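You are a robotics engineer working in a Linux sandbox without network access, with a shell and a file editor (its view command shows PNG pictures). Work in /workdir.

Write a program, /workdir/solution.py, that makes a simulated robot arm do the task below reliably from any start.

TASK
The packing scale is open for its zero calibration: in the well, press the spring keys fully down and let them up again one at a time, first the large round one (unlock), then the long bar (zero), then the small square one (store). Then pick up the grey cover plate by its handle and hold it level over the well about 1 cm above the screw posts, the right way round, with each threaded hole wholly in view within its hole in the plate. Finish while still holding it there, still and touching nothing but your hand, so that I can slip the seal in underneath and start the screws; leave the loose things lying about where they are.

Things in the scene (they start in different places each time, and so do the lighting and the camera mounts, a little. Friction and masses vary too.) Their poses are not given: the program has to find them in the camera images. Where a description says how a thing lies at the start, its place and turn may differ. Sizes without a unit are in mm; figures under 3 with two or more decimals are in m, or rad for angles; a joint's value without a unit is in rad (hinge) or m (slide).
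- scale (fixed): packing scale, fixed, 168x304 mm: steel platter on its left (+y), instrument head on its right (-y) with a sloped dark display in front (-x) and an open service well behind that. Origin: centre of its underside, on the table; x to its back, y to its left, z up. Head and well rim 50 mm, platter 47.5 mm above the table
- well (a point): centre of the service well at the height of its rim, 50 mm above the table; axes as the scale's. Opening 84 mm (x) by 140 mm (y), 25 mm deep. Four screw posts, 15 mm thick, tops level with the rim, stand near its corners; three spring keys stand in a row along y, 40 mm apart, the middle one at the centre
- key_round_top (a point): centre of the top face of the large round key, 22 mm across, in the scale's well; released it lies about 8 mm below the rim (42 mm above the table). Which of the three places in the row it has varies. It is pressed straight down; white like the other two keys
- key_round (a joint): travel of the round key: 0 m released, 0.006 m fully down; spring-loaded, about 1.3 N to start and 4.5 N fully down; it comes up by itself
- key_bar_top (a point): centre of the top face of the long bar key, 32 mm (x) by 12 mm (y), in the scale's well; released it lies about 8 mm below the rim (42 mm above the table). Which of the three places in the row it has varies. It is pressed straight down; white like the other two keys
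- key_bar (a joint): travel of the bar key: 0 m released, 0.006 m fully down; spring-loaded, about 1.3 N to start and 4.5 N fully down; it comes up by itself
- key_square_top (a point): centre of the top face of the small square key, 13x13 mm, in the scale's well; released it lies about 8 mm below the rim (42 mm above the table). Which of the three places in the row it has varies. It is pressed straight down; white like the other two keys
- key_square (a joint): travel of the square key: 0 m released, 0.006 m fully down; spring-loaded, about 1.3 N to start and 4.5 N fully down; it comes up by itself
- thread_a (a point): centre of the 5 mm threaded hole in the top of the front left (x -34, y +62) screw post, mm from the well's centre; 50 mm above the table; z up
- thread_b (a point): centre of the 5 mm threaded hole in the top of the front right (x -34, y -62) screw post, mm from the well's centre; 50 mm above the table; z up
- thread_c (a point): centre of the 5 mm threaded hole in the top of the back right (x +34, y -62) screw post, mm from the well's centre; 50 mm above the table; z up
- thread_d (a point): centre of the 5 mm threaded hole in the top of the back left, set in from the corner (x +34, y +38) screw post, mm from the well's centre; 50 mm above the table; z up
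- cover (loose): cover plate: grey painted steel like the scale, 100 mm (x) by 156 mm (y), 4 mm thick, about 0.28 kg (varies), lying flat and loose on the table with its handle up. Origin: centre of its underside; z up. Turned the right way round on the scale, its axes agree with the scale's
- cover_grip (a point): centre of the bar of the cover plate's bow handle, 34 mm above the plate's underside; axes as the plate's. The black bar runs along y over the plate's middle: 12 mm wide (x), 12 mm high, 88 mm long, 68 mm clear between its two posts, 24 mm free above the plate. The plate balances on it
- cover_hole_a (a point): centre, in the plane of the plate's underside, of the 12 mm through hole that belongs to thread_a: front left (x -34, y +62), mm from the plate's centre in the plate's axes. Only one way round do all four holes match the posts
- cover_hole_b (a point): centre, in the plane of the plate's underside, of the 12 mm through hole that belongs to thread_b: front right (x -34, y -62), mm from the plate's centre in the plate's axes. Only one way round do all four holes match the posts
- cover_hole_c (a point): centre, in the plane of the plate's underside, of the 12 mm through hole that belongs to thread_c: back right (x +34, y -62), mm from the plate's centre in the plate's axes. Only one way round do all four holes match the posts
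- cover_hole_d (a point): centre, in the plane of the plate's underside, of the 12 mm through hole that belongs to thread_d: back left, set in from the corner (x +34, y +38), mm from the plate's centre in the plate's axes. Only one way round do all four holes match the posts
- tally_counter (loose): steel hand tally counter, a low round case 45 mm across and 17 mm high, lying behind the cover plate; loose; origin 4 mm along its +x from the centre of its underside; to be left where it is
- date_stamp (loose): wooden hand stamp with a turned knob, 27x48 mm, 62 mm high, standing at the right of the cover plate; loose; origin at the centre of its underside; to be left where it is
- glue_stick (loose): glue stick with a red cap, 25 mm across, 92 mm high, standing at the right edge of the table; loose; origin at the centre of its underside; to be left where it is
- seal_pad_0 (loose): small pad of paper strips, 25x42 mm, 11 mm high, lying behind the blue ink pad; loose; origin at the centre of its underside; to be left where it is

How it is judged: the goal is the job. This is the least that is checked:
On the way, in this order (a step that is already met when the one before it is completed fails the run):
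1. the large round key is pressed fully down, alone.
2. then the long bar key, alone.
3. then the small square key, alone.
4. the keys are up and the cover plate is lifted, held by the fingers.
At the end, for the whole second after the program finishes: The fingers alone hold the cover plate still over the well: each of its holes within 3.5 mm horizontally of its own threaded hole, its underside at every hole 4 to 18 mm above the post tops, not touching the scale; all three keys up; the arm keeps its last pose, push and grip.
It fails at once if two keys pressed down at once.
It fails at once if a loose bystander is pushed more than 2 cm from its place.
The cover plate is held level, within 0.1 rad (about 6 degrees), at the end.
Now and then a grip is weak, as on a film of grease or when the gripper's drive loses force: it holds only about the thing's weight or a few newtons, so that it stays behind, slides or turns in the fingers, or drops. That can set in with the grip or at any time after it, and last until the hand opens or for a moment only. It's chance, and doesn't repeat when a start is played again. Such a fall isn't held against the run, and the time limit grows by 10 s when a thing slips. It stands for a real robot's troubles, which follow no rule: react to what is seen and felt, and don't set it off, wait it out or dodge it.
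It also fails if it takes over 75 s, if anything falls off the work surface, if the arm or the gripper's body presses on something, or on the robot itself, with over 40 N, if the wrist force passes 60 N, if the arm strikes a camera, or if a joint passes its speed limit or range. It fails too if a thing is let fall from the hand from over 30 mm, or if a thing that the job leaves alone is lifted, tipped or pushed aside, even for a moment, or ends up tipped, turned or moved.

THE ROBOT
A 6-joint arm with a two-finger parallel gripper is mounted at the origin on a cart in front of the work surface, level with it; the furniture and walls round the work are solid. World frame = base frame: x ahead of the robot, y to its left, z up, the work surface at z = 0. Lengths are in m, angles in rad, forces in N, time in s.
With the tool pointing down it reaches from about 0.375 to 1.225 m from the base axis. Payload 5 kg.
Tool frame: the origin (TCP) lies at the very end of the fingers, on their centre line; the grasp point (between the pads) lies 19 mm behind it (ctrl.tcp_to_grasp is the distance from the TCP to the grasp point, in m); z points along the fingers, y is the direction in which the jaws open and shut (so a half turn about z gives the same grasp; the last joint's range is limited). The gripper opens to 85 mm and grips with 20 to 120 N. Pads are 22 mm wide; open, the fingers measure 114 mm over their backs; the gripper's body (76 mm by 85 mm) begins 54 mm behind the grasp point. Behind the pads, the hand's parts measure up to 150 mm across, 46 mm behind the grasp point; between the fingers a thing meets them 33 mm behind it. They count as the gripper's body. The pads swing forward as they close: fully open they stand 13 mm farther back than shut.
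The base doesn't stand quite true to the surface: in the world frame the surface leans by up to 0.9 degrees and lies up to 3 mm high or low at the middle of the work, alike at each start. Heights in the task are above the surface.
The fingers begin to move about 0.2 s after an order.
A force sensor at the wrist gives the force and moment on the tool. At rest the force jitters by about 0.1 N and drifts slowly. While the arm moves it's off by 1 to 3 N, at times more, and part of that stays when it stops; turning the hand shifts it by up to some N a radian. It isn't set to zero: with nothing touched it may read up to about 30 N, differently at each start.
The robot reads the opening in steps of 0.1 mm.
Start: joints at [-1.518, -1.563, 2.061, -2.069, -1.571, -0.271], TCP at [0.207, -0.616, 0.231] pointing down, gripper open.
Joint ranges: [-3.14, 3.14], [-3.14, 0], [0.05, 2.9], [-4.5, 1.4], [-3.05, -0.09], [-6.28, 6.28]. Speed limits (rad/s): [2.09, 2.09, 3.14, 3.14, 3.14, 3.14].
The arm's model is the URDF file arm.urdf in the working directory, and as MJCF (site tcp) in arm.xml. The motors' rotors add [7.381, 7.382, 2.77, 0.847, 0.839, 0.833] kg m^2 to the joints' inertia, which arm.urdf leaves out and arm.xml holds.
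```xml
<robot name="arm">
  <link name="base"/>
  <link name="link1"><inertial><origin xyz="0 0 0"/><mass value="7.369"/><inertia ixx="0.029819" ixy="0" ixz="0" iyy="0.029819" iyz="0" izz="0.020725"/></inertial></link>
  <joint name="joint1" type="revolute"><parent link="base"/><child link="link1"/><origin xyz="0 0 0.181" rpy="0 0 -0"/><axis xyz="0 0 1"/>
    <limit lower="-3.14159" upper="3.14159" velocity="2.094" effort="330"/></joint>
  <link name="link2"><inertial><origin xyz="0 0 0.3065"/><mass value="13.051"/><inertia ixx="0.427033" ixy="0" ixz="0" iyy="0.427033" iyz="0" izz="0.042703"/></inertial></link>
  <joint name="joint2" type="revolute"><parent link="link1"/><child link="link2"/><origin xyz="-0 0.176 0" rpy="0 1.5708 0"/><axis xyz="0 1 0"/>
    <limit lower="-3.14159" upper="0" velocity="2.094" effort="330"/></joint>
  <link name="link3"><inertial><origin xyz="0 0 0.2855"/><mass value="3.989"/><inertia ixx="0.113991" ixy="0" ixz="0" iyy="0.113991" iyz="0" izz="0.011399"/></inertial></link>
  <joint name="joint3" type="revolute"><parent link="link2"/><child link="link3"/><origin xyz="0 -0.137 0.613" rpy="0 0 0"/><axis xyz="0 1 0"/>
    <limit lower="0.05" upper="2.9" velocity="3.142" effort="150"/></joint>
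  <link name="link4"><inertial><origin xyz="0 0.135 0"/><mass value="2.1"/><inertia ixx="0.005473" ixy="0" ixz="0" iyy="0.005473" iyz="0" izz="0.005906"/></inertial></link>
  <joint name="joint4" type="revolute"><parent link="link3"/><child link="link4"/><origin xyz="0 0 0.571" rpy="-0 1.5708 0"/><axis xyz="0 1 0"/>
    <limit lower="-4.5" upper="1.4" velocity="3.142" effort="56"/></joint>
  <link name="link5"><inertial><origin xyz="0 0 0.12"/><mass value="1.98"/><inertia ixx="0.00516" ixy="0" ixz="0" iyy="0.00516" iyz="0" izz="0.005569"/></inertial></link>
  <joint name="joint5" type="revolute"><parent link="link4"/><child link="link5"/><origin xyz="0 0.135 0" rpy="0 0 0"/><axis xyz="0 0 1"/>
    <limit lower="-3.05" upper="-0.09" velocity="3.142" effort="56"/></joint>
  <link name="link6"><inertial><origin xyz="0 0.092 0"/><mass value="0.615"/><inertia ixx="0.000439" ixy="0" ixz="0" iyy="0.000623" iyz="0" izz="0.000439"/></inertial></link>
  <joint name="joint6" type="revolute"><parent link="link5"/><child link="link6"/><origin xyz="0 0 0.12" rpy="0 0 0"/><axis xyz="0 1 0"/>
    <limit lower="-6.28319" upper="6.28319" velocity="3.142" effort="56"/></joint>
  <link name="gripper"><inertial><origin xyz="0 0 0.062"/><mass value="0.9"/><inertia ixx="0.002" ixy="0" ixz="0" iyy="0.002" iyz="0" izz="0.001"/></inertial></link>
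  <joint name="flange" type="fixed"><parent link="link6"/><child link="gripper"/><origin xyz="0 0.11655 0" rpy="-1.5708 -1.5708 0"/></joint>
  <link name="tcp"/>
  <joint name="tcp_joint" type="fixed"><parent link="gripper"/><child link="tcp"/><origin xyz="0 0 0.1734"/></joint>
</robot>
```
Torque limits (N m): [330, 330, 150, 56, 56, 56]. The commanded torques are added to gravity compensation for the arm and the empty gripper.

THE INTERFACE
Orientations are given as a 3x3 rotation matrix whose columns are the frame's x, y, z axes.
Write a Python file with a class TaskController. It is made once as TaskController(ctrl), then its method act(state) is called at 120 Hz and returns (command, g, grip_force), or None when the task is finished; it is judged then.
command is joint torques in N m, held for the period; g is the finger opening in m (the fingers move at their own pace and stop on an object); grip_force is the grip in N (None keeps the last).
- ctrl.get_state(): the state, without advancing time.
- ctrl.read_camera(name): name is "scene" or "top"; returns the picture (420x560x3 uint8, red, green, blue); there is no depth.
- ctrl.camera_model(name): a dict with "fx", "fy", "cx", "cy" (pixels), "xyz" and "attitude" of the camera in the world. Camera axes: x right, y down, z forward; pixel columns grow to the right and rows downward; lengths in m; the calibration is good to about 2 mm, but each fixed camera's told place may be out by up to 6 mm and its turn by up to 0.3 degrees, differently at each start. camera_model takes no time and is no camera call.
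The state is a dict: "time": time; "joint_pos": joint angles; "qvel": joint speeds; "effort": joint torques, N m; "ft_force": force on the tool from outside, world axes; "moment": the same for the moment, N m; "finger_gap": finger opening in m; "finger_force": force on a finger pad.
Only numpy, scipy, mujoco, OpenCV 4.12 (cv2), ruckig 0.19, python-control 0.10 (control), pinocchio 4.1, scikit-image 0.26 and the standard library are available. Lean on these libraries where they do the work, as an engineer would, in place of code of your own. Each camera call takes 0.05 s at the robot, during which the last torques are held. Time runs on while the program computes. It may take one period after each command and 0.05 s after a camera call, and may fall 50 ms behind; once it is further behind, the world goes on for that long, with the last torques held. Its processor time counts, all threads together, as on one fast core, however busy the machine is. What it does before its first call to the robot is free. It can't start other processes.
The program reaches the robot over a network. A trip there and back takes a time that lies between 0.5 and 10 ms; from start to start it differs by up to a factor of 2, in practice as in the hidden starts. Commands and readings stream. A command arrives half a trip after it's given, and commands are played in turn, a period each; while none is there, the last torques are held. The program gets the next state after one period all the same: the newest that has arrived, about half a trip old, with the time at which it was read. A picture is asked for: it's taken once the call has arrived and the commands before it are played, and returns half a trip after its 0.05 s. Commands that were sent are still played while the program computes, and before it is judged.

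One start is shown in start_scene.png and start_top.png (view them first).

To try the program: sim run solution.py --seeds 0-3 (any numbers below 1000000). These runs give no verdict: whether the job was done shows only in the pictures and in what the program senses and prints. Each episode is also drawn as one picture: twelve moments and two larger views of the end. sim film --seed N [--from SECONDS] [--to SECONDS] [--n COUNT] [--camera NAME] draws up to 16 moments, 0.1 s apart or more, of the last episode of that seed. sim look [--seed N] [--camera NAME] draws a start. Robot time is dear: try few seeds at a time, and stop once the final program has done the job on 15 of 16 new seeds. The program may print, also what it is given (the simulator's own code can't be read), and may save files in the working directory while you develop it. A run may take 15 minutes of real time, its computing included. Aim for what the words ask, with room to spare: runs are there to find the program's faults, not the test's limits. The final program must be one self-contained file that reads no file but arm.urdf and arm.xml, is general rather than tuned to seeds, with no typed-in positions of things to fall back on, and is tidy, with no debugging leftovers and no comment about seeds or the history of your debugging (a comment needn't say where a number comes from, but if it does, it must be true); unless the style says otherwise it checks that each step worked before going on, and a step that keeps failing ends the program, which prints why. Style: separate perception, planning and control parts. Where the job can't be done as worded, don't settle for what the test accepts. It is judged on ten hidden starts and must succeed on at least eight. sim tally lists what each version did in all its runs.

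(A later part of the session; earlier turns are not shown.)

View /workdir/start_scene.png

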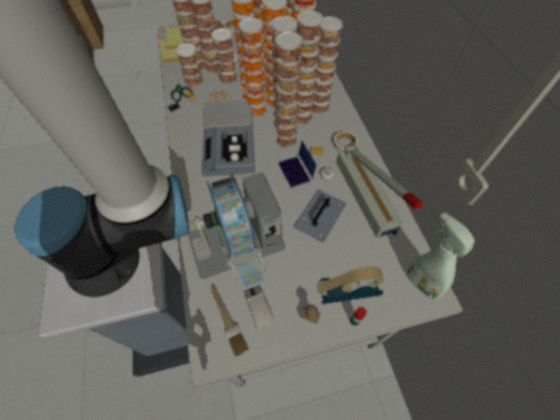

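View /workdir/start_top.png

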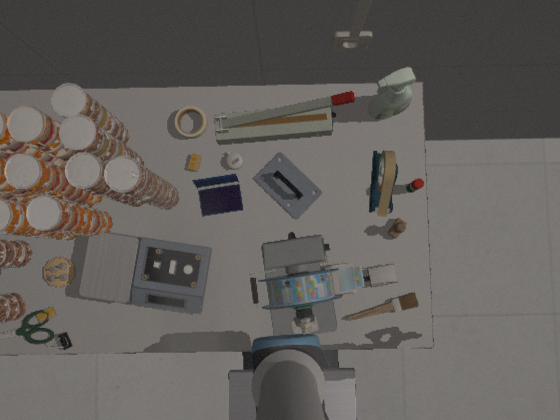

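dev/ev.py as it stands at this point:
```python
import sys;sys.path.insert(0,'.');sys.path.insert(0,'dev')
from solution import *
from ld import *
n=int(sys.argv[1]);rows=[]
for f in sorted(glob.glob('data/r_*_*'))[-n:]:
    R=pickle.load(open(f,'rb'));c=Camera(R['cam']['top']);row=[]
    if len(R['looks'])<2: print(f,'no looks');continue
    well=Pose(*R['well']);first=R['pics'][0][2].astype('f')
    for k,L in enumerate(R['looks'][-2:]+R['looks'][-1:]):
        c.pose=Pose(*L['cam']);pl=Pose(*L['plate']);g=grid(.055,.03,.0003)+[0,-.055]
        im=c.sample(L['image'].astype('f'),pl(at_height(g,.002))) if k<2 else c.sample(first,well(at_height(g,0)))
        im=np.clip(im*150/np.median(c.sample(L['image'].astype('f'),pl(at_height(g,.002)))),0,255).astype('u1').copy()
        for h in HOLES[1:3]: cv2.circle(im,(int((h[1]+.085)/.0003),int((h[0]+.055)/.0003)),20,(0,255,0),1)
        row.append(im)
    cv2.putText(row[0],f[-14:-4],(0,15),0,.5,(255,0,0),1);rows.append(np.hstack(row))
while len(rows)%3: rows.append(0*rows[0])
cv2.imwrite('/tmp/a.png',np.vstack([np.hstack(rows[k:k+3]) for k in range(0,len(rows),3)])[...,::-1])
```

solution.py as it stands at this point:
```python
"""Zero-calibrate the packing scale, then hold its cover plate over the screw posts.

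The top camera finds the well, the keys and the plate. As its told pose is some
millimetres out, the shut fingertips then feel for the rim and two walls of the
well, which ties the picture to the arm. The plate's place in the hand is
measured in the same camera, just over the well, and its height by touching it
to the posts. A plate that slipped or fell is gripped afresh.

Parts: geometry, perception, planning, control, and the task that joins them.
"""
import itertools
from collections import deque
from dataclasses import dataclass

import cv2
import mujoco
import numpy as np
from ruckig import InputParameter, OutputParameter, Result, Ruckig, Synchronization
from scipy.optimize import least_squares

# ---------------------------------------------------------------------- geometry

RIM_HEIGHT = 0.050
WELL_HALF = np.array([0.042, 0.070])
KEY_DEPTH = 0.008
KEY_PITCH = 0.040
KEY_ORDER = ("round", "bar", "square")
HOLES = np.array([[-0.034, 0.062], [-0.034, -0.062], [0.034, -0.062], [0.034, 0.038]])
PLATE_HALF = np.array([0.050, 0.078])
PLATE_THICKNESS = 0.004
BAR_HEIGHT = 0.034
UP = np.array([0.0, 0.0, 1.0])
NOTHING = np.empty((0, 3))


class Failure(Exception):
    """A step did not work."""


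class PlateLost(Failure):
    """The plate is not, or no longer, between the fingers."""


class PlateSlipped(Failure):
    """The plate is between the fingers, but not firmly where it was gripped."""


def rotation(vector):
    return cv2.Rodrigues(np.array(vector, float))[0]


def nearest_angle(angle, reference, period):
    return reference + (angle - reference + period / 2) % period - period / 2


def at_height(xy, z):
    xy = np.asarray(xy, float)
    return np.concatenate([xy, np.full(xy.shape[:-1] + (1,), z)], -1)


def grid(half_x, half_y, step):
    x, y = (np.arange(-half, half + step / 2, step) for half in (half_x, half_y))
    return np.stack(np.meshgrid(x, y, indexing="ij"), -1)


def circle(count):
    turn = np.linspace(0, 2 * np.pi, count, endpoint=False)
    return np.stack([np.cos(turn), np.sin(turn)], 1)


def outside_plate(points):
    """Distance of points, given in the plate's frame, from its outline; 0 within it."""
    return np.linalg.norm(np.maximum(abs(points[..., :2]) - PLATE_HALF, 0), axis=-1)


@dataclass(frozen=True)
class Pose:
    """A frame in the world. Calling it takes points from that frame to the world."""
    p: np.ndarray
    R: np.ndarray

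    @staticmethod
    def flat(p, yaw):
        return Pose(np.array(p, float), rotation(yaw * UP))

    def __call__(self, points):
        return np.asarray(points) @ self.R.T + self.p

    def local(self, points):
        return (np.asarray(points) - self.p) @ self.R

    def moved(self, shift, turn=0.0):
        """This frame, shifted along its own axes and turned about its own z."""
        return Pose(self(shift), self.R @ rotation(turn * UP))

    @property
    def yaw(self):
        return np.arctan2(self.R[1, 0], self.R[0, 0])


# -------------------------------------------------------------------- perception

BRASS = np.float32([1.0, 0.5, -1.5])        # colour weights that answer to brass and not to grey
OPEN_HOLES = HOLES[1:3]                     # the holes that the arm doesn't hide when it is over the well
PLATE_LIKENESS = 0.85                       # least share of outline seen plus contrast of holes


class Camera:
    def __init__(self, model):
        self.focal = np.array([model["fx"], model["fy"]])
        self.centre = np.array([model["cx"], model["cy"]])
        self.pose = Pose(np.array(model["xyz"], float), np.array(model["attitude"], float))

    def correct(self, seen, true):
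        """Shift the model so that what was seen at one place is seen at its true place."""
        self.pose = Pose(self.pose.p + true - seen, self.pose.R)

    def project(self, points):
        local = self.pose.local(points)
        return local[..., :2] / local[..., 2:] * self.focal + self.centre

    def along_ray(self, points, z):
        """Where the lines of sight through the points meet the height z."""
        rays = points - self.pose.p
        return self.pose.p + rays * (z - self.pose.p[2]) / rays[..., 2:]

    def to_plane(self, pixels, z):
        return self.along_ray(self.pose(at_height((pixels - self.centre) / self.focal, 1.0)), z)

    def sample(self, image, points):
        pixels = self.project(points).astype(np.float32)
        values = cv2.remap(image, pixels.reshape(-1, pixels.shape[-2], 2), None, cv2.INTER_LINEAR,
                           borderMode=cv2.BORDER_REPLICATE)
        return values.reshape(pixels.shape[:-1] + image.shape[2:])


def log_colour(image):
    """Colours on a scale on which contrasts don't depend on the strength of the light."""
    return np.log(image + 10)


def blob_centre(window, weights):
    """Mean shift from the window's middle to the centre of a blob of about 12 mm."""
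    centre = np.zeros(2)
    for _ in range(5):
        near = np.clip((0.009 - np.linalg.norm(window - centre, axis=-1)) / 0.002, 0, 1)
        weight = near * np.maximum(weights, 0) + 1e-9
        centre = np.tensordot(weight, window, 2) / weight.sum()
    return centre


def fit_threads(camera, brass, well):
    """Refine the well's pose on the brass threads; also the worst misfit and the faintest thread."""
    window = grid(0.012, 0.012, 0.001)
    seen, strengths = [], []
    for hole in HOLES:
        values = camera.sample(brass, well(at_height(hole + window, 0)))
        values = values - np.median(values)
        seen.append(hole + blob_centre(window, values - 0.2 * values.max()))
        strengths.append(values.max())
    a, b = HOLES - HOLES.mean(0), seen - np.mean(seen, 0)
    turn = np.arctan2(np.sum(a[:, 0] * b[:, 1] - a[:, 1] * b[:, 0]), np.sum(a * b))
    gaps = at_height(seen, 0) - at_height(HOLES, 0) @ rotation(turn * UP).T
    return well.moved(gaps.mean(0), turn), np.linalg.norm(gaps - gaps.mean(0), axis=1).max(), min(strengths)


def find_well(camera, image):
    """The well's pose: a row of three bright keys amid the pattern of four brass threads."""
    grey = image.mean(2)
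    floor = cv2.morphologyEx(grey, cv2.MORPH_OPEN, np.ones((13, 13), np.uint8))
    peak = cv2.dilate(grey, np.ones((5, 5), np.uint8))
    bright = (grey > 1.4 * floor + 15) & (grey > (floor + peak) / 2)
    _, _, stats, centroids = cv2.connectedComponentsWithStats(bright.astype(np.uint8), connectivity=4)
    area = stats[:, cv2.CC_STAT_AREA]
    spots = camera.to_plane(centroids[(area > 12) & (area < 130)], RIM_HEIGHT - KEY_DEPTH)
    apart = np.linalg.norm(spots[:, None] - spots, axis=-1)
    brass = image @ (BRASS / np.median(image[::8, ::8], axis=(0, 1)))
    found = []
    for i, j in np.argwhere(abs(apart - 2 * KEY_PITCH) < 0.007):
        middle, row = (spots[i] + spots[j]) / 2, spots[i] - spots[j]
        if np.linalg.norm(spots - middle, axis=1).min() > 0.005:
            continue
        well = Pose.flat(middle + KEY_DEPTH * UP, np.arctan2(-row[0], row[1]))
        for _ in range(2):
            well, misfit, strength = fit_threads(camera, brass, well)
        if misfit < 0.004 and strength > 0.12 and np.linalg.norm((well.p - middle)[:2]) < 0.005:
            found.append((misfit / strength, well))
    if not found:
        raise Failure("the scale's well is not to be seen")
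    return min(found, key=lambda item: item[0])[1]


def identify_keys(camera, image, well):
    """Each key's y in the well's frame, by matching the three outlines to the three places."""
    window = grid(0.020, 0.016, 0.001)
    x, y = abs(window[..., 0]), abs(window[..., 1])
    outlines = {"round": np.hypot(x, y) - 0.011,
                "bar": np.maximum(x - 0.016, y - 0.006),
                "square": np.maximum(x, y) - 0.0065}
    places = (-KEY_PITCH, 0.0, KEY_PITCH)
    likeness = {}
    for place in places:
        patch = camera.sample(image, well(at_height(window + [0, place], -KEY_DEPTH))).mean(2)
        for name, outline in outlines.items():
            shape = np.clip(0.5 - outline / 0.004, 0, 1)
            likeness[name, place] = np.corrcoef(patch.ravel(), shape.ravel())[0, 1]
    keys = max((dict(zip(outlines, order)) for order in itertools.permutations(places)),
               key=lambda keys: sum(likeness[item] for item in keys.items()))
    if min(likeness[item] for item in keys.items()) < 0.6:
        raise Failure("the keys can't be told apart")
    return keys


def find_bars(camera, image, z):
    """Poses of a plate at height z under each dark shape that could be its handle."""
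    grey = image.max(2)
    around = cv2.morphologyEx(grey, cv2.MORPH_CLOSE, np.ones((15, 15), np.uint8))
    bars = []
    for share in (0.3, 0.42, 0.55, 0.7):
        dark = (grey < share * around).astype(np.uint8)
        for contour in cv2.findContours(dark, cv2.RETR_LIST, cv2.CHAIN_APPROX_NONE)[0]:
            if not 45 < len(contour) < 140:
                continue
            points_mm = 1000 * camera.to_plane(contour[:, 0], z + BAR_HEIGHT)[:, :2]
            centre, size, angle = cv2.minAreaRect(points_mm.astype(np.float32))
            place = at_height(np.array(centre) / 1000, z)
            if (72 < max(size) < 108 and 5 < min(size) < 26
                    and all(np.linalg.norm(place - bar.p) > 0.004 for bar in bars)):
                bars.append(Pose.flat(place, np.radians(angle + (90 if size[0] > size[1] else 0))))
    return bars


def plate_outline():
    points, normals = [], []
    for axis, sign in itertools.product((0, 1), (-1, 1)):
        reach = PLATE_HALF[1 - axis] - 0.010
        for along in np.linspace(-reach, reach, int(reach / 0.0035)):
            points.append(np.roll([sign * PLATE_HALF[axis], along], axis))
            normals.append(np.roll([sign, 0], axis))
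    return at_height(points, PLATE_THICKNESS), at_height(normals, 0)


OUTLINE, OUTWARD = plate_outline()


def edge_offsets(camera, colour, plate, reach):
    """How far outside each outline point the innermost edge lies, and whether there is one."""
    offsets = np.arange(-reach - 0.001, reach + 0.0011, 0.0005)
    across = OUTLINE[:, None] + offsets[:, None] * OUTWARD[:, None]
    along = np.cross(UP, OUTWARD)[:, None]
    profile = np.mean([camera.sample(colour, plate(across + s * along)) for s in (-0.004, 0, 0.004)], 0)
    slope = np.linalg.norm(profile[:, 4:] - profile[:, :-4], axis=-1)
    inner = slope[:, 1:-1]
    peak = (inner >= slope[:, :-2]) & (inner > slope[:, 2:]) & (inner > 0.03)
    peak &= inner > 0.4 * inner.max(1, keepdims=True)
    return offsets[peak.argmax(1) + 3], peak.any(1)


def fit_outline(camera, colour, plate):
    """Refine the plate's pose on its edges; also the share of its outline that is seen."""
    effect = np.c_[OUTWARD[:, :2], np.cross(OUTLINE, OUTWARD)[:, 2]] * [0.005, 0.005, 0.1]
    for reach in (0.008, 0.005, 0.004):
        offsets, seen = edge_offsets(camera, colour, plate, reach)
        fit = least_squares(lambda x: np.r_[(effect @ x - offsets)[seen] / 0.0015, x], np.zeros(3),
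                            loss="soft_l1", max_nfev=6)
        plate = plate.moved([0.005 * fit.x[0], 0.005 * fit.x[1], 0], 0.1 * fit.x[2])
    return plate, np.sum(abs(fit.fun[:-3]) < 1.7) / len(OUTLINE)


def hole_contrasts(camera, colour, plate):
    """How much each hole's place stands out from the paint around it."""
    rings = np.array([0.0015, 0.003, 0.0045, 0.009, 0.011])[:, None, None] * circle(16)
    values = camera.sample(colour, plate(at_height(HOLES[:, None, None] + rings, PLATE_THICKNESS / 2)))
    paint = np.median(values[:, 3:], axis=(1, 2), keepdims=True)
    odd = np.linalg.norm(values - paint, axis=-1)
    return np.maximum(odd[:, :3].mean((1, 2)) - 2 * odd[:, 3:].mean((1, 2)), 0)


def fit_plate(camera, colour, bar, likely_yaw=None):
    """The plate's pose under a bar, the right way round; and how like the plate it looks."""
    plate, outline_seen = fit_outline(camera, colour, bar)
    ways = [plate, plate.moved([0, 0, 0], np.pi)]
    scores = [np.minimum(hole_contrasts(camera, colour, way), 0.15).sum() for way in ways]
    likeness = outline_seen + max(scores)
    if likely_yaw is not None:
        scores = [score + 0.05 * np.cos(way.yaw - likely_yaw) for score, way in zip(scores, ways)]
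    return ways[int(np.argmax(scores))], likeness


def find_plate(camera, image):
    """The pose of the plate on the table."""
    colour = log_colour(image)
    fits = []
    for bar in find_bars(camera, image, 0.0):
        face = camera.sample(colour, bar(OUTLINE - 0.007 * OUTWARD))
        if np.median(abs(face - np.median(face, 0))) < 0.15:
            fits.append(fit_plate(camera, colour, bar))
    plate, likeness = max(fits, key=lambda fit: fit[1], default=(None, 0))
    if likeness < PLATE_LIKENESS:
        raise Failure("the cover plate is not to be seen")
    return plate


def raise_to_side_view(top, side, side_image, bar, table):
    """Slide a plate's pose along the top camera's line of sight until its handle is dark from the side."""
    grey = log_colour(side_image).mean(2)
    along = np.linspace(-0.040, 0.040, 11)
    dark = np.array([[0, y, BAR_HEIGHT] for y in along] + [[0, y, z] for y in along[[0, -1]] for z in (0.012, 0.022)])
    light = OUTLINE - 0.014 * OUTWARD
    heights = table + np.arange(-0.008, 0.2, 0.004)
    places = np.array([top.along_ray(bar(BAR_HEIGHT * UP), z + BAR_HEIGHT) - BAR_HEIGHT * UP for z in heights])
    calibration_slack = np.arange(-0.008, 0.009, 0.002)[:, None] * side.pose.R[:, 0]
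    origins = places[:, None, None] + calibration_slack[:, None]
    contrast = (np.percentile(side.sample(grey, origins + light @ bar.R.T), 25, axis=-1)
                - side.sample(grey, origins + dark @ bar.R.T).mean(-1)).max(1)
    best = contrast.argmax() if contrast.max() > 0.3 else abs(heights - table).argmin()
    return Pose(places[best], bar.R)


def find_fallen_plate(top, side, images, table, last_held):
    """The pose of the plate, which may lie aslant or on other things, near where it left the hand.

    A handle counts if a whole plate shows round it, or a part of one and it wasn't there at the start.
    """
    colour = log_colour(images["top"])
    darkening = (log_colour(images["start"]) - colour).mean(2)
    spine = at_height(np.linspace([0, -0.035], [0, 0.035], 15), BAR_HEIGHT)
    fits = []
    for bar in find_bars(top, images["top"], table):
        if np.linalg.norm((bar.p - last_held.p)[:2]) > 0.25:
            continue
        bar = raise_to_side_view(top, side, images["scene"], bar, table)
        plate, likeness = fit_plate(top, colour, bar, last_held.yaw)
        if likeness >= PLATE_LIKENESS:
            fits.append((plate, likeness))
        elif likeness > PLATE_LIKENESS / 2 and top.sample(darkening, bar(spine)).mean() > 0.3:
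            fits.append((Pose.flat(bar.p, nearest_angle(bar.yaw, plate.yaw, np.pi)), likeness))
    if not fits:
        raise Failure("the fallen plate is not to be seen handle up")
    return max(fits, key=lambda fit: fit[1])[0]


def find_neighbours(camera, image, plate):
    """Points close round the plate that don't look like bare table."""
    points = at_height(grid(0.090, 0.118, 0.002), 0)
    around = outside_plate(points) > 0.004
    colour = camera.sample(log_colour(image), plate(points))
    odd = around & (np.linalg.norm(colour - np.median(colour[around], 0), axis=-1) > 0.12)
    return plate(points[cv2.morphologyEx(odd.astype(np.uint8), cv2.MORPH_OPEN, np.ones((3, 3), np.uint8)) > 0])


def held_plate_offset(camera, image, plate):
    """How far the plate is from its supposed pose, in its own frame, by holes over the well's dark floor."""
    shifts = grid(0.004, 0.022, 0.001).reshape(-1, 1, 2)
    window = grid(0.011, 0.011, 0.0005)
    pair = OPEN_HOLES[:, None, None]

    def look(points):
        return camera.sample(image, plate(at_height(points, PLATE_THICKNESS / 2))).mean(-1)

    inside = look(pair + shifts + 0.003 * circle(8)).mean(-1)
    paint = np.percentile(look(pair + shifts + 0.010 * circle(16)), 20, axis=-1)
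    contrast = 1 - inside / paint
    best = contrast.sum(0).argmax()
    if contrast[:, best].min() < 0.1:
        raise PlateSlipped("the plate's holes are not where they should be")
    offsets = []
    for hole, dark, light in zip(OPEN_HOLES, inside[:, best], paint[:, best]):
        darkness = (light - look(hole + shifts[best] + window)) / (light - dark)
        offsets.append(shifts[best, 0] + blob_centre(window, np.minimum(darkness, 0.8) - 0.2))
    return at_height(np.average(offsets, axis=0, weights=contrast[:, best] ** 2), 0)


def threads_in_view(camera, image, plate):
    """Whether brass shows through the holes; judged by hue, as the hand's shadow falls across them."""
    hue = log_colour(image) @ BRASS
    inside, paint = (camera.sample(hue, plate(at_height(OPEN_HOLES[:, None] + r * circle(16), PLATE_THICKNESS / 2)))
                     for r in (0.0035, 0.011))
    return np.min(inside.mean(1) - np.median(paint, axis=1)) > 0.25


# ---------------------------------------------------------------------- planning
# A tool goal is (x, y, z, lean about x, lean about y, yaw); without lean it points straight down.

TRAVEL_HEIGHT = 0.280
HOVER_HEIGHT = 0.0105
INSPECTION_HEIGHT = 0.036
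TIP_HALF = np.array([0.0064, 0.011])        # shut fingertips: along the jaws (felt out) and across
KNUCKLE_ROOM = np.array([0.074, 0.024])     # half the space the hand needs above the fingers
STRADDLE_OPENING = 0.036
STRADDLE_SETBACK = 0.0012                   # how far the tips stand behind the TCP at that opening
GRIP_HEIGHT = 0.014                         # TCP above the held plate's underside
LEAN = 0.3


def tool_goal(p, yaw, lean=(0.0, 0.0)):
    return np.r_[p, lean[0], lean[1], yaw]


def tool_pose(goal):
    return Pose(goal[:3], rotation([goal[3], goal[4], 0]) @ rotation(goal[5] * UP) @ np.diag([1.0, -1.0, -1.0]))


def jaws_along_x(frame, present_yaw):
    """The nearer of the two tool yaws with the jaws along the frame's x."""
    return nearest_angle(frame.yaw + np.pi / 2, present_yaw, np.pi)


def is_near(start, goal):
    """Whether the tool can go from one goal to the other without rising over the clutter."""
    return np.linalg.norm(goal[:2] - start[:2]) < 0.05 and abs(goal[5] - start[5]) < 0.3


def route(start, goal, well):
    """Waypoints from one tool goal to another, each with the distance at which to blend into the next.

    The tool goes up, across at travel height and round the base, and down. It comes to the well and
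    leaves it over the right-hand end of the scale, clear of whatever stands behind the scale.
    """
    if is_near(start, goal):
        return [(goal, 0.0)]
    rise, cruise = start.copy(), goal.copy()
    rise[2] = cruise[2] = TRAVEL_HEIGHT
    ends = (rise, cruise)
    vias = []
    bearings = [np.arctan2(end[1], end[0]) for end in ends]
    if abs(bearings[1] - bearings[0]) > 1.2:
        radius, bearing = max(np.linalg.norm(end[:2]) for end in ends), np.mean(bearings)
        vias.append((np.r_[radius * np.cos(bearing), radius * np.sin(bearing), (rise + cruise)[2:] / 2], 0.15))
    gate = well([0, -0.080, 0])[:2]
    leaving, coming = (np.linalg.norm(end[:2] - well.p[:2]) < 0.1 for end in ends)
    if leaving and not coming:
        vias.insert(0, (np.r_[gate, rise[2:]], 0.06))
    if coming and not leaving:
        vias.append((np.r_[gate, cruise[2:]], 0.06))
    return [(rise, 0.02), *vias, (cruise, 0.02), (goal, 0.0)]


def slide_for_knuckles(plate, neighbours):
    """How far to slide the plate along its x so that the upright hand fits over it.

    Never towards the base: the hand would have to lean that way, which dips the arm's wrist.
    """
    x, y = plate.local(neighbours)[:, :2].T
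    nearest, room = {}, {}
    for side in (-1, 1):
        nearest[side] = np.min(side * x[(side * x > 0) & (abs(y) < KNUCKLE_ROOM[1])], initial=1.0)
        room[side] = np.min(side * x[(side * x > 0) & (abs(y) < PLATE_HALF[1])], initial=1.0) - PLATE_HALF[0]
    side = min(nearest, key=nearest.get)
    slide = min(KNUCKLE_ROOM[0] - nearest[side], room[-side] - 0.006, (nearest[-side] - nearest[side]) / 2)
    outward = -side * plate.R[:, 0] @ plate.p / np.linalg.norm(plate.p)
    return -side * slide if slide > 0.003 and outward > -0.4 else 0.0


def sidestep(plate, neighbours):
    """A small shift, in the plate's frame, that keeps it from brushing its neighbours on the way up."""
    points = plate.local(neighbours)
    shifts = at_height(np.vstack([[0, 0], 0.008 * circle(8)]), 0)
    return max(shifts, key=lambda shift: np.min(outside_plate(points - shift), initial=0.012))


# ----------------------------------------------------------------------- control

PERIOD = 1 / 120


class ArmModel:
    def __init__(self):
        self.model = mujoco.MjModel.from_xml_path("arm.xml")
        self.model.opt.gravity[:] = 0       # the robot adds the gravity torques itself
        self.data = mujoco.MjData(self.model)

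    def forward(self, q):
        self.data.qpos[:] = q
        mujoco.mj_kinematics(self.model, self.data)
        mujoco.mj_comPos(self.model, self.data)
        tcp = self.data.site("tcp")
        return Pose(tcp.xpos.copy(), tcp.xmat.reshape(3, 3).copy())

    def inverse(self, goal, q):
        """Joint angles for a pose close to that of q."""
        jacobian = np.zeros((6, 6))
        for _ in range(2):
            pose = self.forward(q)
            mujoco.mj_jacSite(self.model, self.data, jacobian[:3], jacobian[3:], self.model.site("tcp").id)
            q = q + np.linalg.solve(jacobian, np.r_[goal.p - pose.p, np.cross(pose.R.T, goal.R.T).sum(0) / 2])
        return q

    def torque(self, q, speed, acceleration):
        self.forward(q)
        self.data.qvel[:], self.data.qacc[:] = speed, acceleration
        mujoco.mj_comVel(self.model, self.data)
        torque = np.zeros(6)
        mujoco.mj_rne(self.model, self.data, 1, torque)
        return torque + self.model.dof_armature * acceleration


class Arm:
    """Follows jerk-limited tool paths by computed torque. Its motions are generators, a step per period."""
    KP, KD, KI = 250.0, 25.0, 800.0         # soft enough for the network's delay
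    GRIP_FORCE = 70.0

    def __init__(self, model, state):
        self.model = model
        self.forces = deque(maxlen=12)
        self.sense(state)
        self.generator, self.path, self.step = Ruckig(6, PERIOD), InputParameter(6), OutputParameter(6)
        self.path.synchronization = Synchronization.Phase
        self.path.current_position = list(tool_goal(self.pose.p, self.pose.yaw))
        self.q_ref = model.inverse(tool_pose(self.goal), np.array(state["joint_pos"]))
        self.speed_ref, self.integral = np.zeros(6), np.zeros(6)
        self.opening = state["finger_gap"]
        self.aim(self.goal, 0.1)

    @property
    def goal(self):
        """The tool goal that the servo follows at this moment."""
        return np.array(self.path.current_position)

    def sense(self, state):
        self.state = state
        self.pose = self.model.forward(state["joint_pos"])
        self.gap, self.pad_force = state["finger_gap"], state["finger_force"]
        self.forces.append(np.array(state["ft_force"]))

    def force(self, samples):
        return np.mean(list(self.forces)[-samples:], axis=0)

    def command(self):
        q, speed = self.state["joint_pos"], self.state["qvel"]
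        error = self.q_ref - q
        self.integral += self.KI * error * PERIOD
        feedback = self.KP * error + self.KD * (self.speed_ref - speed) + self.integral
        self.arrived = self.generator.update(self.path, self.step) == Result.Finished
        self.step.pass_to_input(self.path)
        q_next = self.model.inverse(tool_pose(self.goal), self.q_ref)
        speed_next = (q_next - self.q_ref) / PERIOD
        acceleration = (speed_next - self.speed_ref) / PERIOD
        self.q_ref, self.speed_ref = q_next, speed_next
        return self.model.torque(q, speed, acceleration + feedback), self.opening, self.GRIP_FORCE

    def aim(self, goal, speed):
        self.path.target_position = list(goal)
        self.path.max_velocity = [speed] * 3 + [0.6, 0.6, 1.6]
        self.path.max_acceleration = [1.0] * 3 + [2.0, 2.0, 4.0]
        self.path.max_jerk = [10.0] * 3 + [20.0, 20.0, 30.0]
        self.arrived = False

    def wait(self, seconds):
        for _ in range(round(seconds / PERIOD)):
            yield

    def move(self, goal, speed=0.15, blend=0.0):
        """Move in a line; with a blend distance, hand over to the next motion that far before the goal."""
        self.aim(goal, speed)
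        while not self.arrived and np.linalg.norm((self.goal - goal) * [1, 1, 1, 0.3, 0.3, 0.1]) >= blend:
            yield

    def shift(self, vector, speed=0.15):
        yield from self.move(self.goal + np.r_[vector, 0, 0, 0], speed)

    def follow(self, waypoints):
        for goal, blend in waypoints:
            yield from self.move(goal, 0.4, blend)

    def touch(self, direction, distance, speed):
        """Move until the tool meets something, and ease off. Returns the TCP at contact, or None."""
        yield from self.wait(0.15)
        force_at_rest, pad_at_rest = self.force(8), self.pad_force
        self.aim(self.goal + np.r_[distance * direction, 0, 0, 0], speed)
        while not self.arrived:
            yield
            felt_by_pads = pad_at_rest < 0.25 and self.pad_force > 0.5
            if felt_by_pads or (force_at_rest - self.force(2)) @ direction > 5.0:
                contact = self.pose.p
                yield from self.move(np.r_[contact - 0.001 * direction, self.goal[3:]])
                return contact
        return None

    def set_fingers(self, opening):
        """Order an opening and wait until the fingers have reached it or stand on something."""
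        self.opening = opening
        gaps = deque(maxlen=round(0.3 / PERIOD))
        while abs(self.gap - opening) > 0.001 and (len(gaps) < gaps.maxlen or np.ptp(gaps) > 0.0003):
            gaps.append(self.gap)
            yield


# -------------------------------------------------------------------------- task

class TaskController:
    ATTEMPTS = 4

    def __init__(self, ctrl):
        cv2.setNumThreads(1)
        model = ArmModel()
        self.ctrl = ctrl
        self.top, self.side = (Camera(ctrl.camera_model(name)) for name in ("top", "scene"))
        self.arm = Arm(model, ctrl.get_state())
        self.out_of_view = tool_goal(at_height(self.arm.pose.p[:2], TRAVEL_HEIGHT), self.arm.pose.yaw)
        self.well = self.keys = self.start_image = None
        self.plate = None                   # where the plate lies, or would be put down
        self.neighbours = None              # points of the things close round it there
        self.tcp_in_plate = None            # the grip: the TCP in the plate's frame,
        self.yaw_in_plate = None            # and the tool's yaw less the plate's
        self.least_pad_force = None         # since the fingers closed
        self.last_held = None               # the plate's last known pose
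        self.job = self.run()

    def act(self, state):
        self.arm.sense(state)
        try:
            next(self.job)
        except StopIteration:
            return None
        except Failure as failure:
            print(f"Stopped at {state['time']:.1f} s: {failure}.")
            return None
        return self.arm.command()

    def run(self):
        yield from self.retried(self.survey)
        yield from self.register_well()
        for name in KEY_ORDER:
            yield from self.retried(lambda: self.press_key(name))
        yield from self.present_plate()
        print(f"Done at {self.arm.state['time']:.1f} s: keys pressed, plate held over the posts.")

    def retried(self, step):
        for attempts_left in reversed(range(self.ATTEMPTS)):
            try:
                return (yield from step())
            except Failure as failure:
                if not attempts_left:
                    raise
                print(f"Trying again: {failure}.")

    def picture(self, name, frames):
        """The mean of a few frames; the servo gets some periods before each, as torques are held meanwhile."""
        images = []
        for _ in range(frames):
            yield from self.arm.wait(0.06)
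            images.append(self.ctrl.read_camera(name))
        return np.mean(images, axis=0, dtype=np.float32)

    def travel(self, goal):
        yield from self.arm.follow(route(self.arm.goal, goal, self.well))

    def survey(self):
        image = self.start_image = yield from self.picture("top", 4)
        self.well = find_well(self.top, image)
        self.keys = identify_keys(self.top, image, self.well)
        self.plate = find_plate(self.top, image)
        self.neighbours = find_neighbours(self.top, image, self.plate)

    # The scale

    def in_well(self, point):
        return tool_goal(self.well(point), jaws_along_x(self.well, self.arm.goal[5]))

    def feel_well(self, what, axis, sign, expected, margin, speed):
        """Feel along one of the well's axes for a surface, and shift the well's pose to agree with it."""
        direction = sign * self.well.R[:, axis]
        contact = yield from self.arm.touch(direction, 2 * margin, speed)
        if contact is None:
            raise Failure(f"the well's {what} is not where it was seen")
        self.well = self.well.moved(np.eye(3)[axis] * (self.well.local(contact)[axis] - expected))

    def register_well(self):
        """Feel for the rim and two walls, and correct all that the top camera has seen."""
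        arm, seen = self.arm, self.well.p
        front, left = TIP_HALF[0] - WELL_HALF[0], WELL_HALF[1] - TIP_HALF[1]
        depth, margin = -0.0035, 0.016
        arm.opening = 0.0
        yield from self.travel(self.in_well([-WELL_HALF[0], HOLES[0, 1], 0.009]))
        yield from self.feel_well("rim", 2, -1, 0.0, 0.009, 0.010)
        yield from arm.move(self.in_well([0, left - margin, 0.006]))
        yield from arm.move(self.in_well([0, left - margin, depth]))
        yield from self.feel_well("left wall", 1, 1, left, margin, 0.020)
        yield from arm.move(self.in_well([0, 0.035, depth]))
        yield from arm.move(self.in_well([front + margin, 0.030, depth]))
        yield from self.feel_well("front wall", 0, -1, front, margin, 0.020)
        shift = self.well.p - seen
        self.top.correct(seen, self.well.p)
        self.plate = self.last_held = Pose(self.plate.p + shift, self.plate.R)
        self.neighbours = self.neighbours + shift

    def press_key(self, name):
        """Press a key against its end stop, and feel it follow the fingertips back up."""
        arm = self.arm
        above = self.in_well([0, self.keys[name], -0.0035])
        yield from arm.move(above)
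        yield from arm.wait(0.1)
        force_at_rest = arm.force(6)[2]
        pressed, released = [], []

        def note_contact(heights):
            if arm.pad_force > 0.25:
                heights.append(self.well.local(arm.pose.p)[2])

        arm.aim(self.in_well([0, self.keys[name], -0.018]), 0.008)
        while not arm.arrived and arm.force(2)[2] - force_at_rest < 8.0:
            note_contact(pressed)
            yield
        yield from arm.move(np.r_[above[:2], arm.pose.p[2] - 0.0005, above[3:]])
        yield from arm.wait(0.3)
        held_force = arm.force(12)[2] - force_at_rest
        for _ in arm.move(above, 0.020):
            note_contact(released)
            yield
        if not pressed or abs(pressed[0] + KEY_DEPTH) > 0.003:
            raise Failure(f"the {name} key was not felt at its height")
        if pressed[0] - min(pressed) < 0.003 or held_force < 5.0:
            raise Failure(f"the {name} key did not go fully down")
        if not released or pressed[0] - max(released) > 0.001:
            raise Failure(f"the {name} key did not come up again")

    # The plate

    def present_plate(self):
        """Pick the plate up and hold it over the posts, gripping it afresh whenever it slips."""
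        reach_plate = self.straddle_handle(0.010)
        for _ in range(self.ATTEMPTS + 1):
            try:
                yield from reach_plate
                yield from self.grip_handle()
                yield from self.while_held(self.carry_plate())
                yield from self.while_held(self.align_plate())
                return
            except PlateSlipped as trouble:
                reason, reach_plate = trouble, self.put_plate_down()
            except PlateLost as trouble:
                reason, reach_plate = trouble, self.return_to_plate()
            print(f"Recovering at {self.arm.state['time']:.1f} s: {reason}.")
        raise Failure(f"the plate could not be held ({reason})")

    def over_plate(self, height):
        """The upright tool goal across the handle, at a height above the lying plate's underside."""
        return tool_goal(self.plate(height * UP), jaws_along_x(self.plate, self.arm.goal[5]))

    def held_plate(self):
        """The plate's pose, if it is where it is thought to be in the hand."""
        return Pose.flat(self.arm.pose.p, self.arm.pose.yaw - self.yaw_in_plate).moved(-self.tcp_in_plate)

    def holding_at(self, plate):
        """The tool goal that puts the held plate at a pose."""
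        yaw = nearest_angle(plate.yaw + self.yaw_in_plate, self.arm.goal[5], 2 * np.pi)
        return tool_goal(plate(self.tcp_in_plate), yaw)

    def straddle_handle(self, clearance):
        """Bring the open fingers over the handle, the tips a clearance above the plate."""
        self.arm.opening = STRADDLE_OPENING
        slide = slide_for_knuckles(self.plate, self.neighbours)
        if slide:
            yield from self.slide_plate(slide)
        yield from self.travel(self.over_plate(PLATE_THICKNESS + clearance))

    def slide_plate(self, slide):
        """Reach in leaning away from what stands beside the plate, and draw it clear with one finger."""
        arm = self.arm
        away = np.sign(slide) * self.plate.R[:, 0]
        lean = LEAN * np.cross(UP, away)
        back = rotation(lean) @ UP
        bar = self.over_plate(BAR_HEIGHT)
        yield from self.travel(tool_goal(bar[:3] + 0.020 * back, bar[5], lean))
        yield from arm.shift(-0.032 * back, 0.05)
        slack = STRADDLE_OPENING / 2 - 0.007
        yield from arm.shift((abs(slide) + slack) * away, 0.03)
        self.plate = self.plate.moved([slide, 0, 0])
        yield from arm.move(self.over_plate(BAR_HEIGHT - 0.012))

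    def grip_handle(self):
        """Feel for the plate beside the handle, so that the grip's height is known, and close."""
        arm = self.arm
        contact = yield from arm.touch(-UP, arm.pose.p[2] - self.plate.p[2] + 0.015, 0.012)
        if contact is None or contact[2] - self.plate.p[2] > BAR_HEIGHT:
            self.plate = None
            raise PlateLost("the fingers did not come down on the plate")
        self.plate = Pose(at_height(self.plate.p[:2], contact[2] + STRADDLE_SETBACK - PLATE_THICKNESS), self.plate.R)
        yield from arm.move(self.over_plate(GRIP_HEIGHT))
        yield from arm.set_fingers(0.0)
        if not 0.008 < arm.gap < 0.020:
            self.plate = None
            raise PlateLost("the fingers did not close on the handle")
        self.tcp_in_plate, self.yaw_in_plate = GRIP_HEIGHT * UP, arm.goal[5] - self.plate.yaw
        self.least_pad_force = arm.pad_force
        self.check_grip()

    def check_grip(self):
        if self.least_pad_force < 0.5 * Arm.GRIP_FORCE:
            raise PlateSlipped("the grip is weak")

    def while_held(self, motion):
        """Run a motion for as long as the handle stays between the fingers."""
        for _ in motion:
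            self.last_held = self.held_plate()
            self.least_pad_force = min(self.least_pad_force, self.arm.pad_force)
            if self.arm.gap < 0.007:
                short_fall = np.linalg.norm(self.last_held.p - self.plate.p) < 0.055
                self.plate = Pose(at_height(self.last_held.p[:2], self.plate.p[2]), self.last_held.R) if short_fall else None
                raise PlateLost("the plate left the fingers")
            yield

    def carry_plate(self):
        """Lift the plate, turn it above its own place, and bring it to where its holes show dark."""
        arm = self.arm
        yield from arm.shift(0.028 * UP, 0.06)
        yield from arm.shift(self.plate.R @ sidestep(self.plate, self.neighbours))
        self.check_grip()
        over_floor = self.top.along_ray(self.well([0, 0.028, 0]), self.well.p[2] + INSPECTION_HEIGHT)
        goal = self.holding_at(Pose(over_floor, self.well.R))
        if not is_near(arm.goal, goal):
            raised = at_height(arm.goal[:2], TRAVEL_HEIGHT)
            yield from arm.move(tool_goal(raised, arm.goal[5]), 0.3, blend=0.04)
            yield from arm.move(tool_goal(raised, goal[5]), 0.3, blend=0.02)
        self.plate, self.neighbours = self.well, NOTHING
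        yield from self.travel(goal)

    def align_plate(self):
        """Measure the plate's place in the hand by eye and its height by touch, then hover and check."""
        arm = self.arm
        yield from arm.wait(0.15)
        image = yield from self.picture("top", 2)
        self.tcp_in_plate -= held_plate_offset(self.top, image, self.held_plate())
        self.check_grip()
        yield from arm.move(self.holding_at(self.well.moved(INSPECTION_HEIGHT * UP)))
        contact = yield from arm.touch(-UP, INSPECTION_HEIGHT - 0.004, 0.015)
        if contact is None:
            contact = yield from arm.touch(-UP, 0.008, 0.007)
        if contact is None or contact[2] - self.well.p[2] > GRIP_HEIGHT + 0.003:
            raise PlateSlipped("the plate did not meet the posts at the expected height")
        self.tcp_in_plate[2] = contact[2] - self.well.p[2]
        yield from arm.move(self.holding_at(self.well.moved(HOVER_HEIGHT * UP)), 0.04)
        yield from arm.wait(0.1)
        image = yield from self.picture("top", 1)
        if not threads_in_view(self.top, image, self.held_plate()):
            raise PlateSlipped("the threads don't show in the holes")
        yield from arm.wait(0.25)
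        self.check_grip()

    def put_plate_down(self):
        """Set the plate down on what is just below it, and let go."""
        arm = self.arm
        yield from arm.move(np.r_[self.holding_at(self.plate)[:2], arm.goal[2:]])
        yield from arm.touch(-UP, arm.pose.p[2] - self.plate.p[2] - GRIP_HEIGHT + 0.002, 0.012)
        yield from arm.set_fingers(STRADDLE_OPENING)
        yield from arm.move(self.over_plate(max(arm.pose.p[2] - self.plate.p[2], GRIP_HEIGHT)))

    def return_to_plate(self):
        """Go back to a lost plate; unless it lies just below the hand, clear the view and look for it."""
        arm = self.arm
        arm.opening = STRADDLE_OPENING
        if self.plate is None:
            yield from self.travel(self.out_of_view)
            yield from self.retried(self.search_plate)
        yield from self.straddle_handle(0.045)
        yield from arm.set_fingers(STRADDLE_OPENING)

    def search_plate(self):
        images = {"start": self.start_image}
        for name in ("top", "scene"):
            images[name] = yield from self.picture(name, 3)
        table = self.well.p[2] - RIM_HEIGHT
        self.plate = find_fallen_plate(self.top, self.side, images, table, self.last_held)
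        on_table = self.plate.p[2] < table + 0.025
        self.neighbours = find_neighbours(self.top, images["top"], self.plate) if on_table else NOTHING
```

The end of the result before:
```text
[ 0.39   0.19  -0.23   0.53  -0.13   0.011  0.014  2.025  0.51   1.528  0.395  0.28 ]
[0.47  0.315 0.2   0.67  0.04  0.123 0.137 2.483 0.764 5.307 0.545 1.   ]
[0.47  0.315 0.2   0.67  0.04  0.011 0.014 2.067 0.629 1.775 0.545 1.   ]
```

```bash
cd /workdir; sed -i 's/well(\[0, -0.080, 0\])/well([0, -0.100, 0])/; s/rise\[2:\]\], 0.06/rise[2:]], 0.04/; s/cruise\[2:\]\], 0.06/cruise[2:]], 0.04/' solution.py; python dev/geo.py; cat solution.py dev/wrap.py > dev/w.py; time sim run dev/w.py --seeds 7,94,76,70; python dev/ev.py 4
```

View /tmp/a.png

```text
[ 0.39   0.19  -0.23   0.53  -0.13   0.018  0.024  2.125  0.51   1.528  0.382  0.28 ]
[0.47  0.315 0.2   0.67  0.04  0.122 0.138 2.558 0.748 5.307 0.537 1.   ]
[0.47  0.315 0.2   0.67  0.04  0.018 0.024 2.15  0.51  4.829 0.537 1.   ]
seed 7: ran (34.7 s)
  peaks (forces smoothed over 0.04 s; joint_speed as a share of its limit): {'wrist_N': 18.83, 'joint_speed': 0.63}
  printed:
    tag 1799220340396_3158 cam shift [-0.7 -0.2  2.9] well [0.43  0.289 0.053] plate [ 0.623 -0.01   0.003] 1.03 slide 0.0
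    look [-0.03  0.93]
    Done at 33.4 s: keys pressed, plate held over the posts.
    touches [(5.7, 52.9), (7.7, 49.4), (9.8, 49.4), (22.9, 5.9), (32.6, 67.2)] grip [ 0.  -0.9 14.3]
seed 94: ran (38.72 s, 0.07 s of it while the program computed)
  peaks (forces smoothed over 0.04 s; joint_speed as a share of its limit): {'wrist_N': 19.01, 'joint_speed': 0.51}
  printed:
    tag 1799220340403_3160 cam shift [-0.9  0.5  2.8] well [0.409 0.278 0.053] plate [ 0.542 -0.084  0.003] 2.8 slide -0.02
    look [-0.41  0.72]
    Done at 37.4 s: keys pressed, plate held over the posts.
    touches [(5.8, 52.8), (7.8, 49.3), (9.9, 49.3), (25.3, 5.3), (36.6, 67.1)] grip [ 0.4 -0.7 14.3]
seed 76: ran (33.35 s)
  peaks (forces smoothed over 0.04 s; joint_speed as a share of its limit): {'wrist_N': 16.57, 'joint_speed': 0.46}
  printed:
    tag 1799220340950_3161 cam shift [-1.  -6.7  3. ] well [0.45  0.301 0.053] plate [0.607 0.028 0.003] -0.38 slide 0.0
    look [ 0.28 -0.6 ]
    Done at 32.0 s: keys pressed, plate held over the posts.
    touches [(5.8, 53.0), (7.5, 49.5), (9.6, 49.5), (21.8, 5.9), (31.2, 67.4)] grip [-0.3  0.6 14.4]
seed 70: ran (36.32 s)
  peaks (forces smoothed over 0.04 s; joint_speed as a share of its limit): {'wrist_N': 18.37, 'joint_speed': 0.47}
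  printed:
    tag 1799220340879_3162 cam shift [ 0.4 -8.2  2.8] well [0.443 0.263 0.053] plate [ 0.544 -0.044  0.003] -0.2 slide 0.018
    look [0.04 1.94]
    Done at 35.0 s: keys pressed, plate held over the posts.
    touches [(5.7, 52.8), (7.3, 49.3), (9.4, 49.3), (25.0, 5.5), (34.2, 67.2)] grip [-0.  -1.9 14.5]
seed 7 drawn, picture: /workdir/pics/film_24_7.png
seed 70 drawn, picture: /workdir/pics/film_24_70.png
seed 76 drawn, picture: /workdir/pics/film_24_76.png
seed 94 drawn, picture: /workdir/pics/film_24_94.png
4 run

real	1m26.489s
user	0m0.042s
sys	0m0.013s
```

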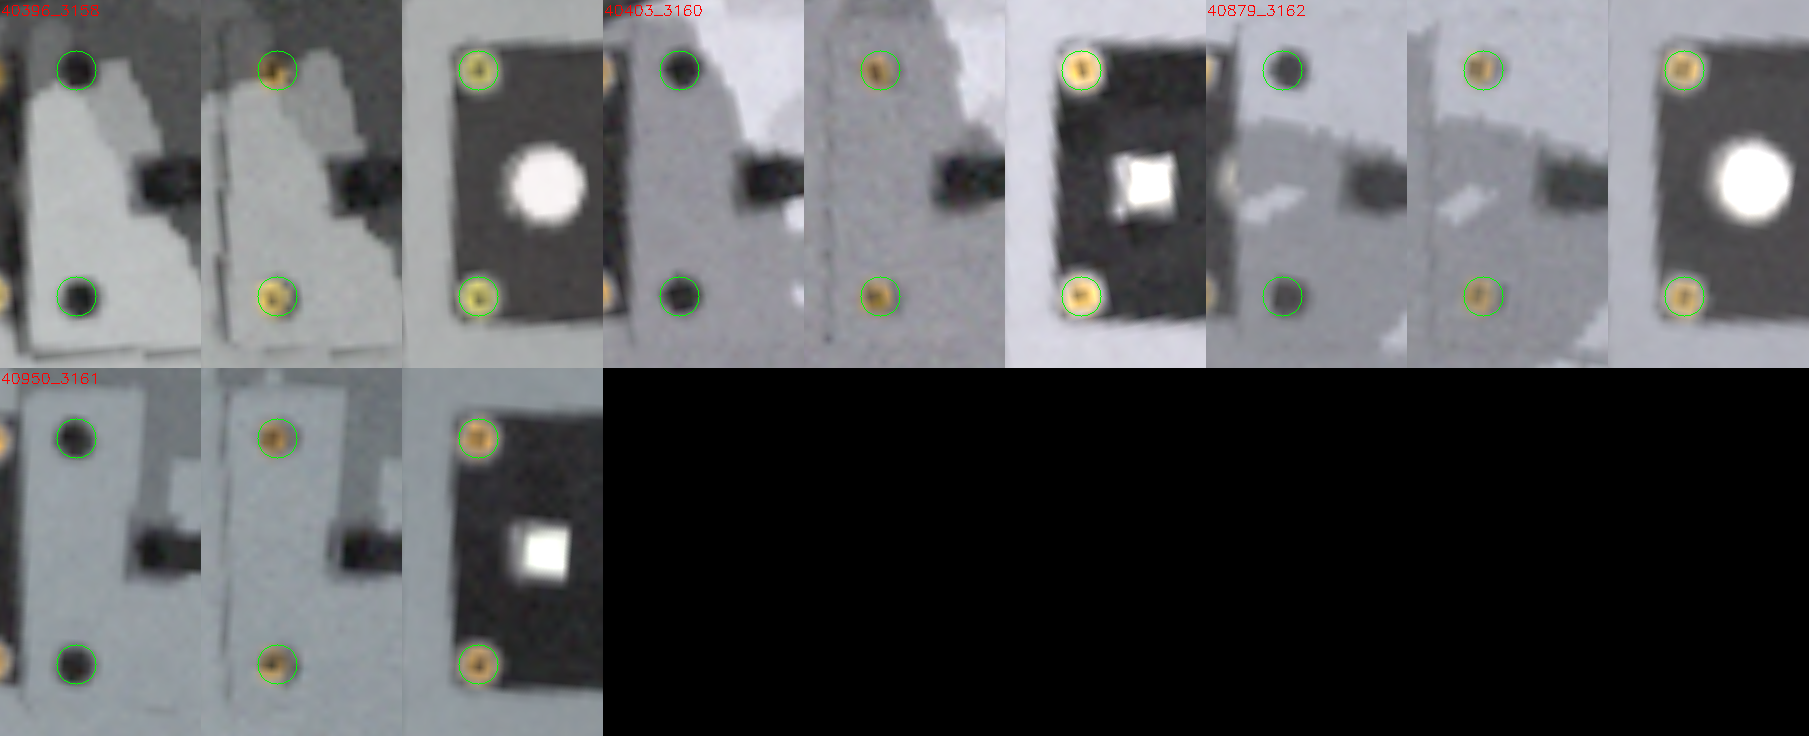

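```bash
cd /workdir; python - <<'E'
s=open('solution.py').read()
def rep(a,b,n=1):
    global s
    assert s.count(a)==n,(a,s.count(a))
    s=s.replace(a,b)
rep("TRAVEL_HEIGHT = 0.280","TRAVEL_HEIGHT = 0.290")
rep('''        gaps = deque(maxlen=round(0.3 / PERIOD))
''','''        yield from self.wait(0.25)
        gaps = deque(maxlen=round(0.15 / PERIOD))
''')
rep('''        yield from arm.shift(self.plate.R @ sidestep(self.plate, self.neighbours))
''','''        self.plate = self.plate.moved(sidestep(self.plate, self.neighbours))
        yield from arm.move(self.holding_at(self.plate.moved(LIFT_OFF * UP)))
''')
rep("arm.shift(0.028 * UP, 0.06)","arm.shift(LIFT_OFF * UP, 0.06)")
rep("LEAN = 0.3\n","LIFT_OFF = 0.028\nLEAN = 0.3\n")
rep('''            yield from arm.move(tool_goal(raised, arm.goal[5]), 0.3, blend=0.04)
            yield from arm.move(tool_goal(raised, goal[5]), 0.3, blend=0.02)
''','''            for yaw in (arm.goal[5], goal[5]):
                yield from arm.move(tool_goal(raised, yaw), 0.3, blend=0.025)
                self.check_grip()
''')
rep('''        """Set the plate down on what is just below it, and let go."""
        arm = self.arm
        yield from arm.move(np.r_[self.holding_at(self.plate)[:2], arm.goal[2:]])
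        yield from arm.touch(-UP, arm.pose.p[2] - self.plate.p[2] - GRIP_HEIGHT + 0.002, 0.012)
''','''        """Set the plate down at its place on the table or on the posts, and let go."""
        arm = self.arm
        height = np.clip(self.held_plate().p[2] - self.plate.p[2], 0.0, INSPECTION_HEIGHT)
        yield from self.travel(self.holding_at(self.plate.moved(height * UP)))
        yield from arm.touch(-UP, height + 0.002, 0.012)
''')
open('solution.py','w').write(s)
E
cat > dev/drop.py <<'E'

_B2=TaskController
class TaskController(_B2):
    go=None
    def act(s,st):
        mode=int(s.models['top']['xyz'][0]*1e5)%4 if MODE is None else MODE
        st=dict(st)
        if mode==1 and s.go and st['time']<s.go+0.1: st['finger_force']=10.
        c=super().act(st)
        if c is None: return c
        if s.go is None and s.tcp_in_plate is not None:
            p=s.arm.pose.p
            if [True,p[2]>.285,s.plate is s.well and p[1]>.0,p[2]>.15][mode]: s.go=st['time'];print('FAULT',mode,s.go,p.round(3))
        if mode!=1 and s.go and st['time']<s.go+(.3 if mode==0 else 0.06): return c[0],0.014,c[2]
        return c
    def search_plate(s):
        yield from super().search_plate()
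        print('found',s.plate.p.round(3),round(s.plate.yaw,2),s.arm.state['time'])
E
for m in 0 1 2 3; do (cat solution.py dev/wrap.py dev/drop.py; echo "MODE=$m") > dev/d$m.py; done
sim run dev/d0.py --seeds 29; sim run dev/d1.py --seeds 6; sim run dev/d2.py --seeds 36; sim run dev/d3.py --seeds 63
```

```text
seed 29: ran (41.34 s)
  peaks (forces smoothed over 0.04 s; joint_speed as a share of its limit): {'wrist_N': 20.38, 'joint_speed': 0.51}
  printed:
    tag 1799220461323_3260 cam shift [ 3.5 -0.5  2.6] well [0.436 0.198 0.053] plate [ 0.627 -0.062  0.003] 1.61 slide 0.0
    FAULT 0 23.8917 [ 0.627 -0.062  0.017]
    Recovering at 24.5 s: the plate left the fingers.
    look [0.2  0.37]
    Done at 40.0 s: keys pressed, plate held over the posts.
    touches [(5.7, 52.6), (7.7, 49.1), (9.6, 49.1), (23.0, 5.7), (29.3, 5.7), (39.2, 66.9)] grip [-0.2 -0.4 14.3]
seed 29 drawn, picture: /workdir/pics/film_25_29.png
1 run
seed 6: ran (44.64 s)
  peaks (forces smoothed over 0.04 s; joint_speed as a share of its limit): {'wrist_N': 19.64, 'joint_speed': 0.47}
  printed:
    tag 1799220537082_3279 cam shift [0.5 1.6 2.7] well [0.43  0.24  0.053] plate [ 0.539 -0.086  0.003] -0.23 slide 0.018
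    FAULT 1 28.225 [ 0.556 -0.09   0.286]
    look [0.53 0.23]
    Recovering at 30.8 s: the grip is weak.
    look [0.48 0.12]
    Done at 43.3 s: keys pressed, plate held over the posts.
    touches [(5.7, 52.7), (7.8, 49.2), (9.8, 49.2), (25.6, 5.3), (34.6, 67.1), (36.5, 55.7), (42.5, 67.1)] grip [-0.5 -0.1 14.3]
seed 6 drawn, picture: /workdir/pics/film_26_6.png
1 run
seed 36: ran (48.28 s, 0.07 s of it while the program computed)
  peaks (forces smoothed over 0.04 s; joint_speed as a share of its limit): {'wrist_N': 20.62, 'joint_speed': 0.48}
  printed:
    tag 1799220617225_3299 cam shift [5.2 2.4 2.6] well [0.434 0.204 0.053] plate [0.636 0.006 0.003] 0.51 slide 0.0
    FAULT 2 25.5917 [0.636 0.006 0.29 ]
    Recovering at 25.9 s: the plate left the fingers.
    found [0.581 0.039 0.011] 0.17 28.95
    look [ 0.72 -0.35]
    Done at 47.0 s: keys pressed, plate held over the posts.
    touches [(5.7, 52.6), (7.9, 49.1), (9.7, 49.1), (22.7, 6.0), (37.3, 5.8), (46.1, 67.0)] grip [-0.7  0.4 14.4]
seed 36 drawn, picture: /workdir/pics/film_27_36.png
1 run
seed 63: ran (48.83 s)
  peaks (forces smoothed over 0.04 s; joint_speed as a share of its limit): {'wrist_N': 17.22, 'joint_speed': 0.51}
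  printed:
    tag 1799220711701_3318 cam shift [6.9 6.9 2.8] well [0.434 0.299 0.053] plate [ 0.675 -0.014  0.003] -3.08 slide 0.0
    FAULT 3 24.5917 [ 0.675 -0.014  0.15 ]
    Recovering at 24.9 s: the plate left the fingers.
    found [ 0.674 -0.004  0.003] 3.01 27.925
    look [ 0.03 -0.52]
    Done at 47.5 s: keys pressed, plate held over the posts.
    touches [(5.8, 52.8), (8.2, 49.3), (9.9, 49.3), (22.5, 6.1), (35.6, 6.2), (46.7, 67.3)] grip [-0.   0.5 14.5]
seed 63 drawn, picture: /workdir/pics/film_28_63.png
1 run
```

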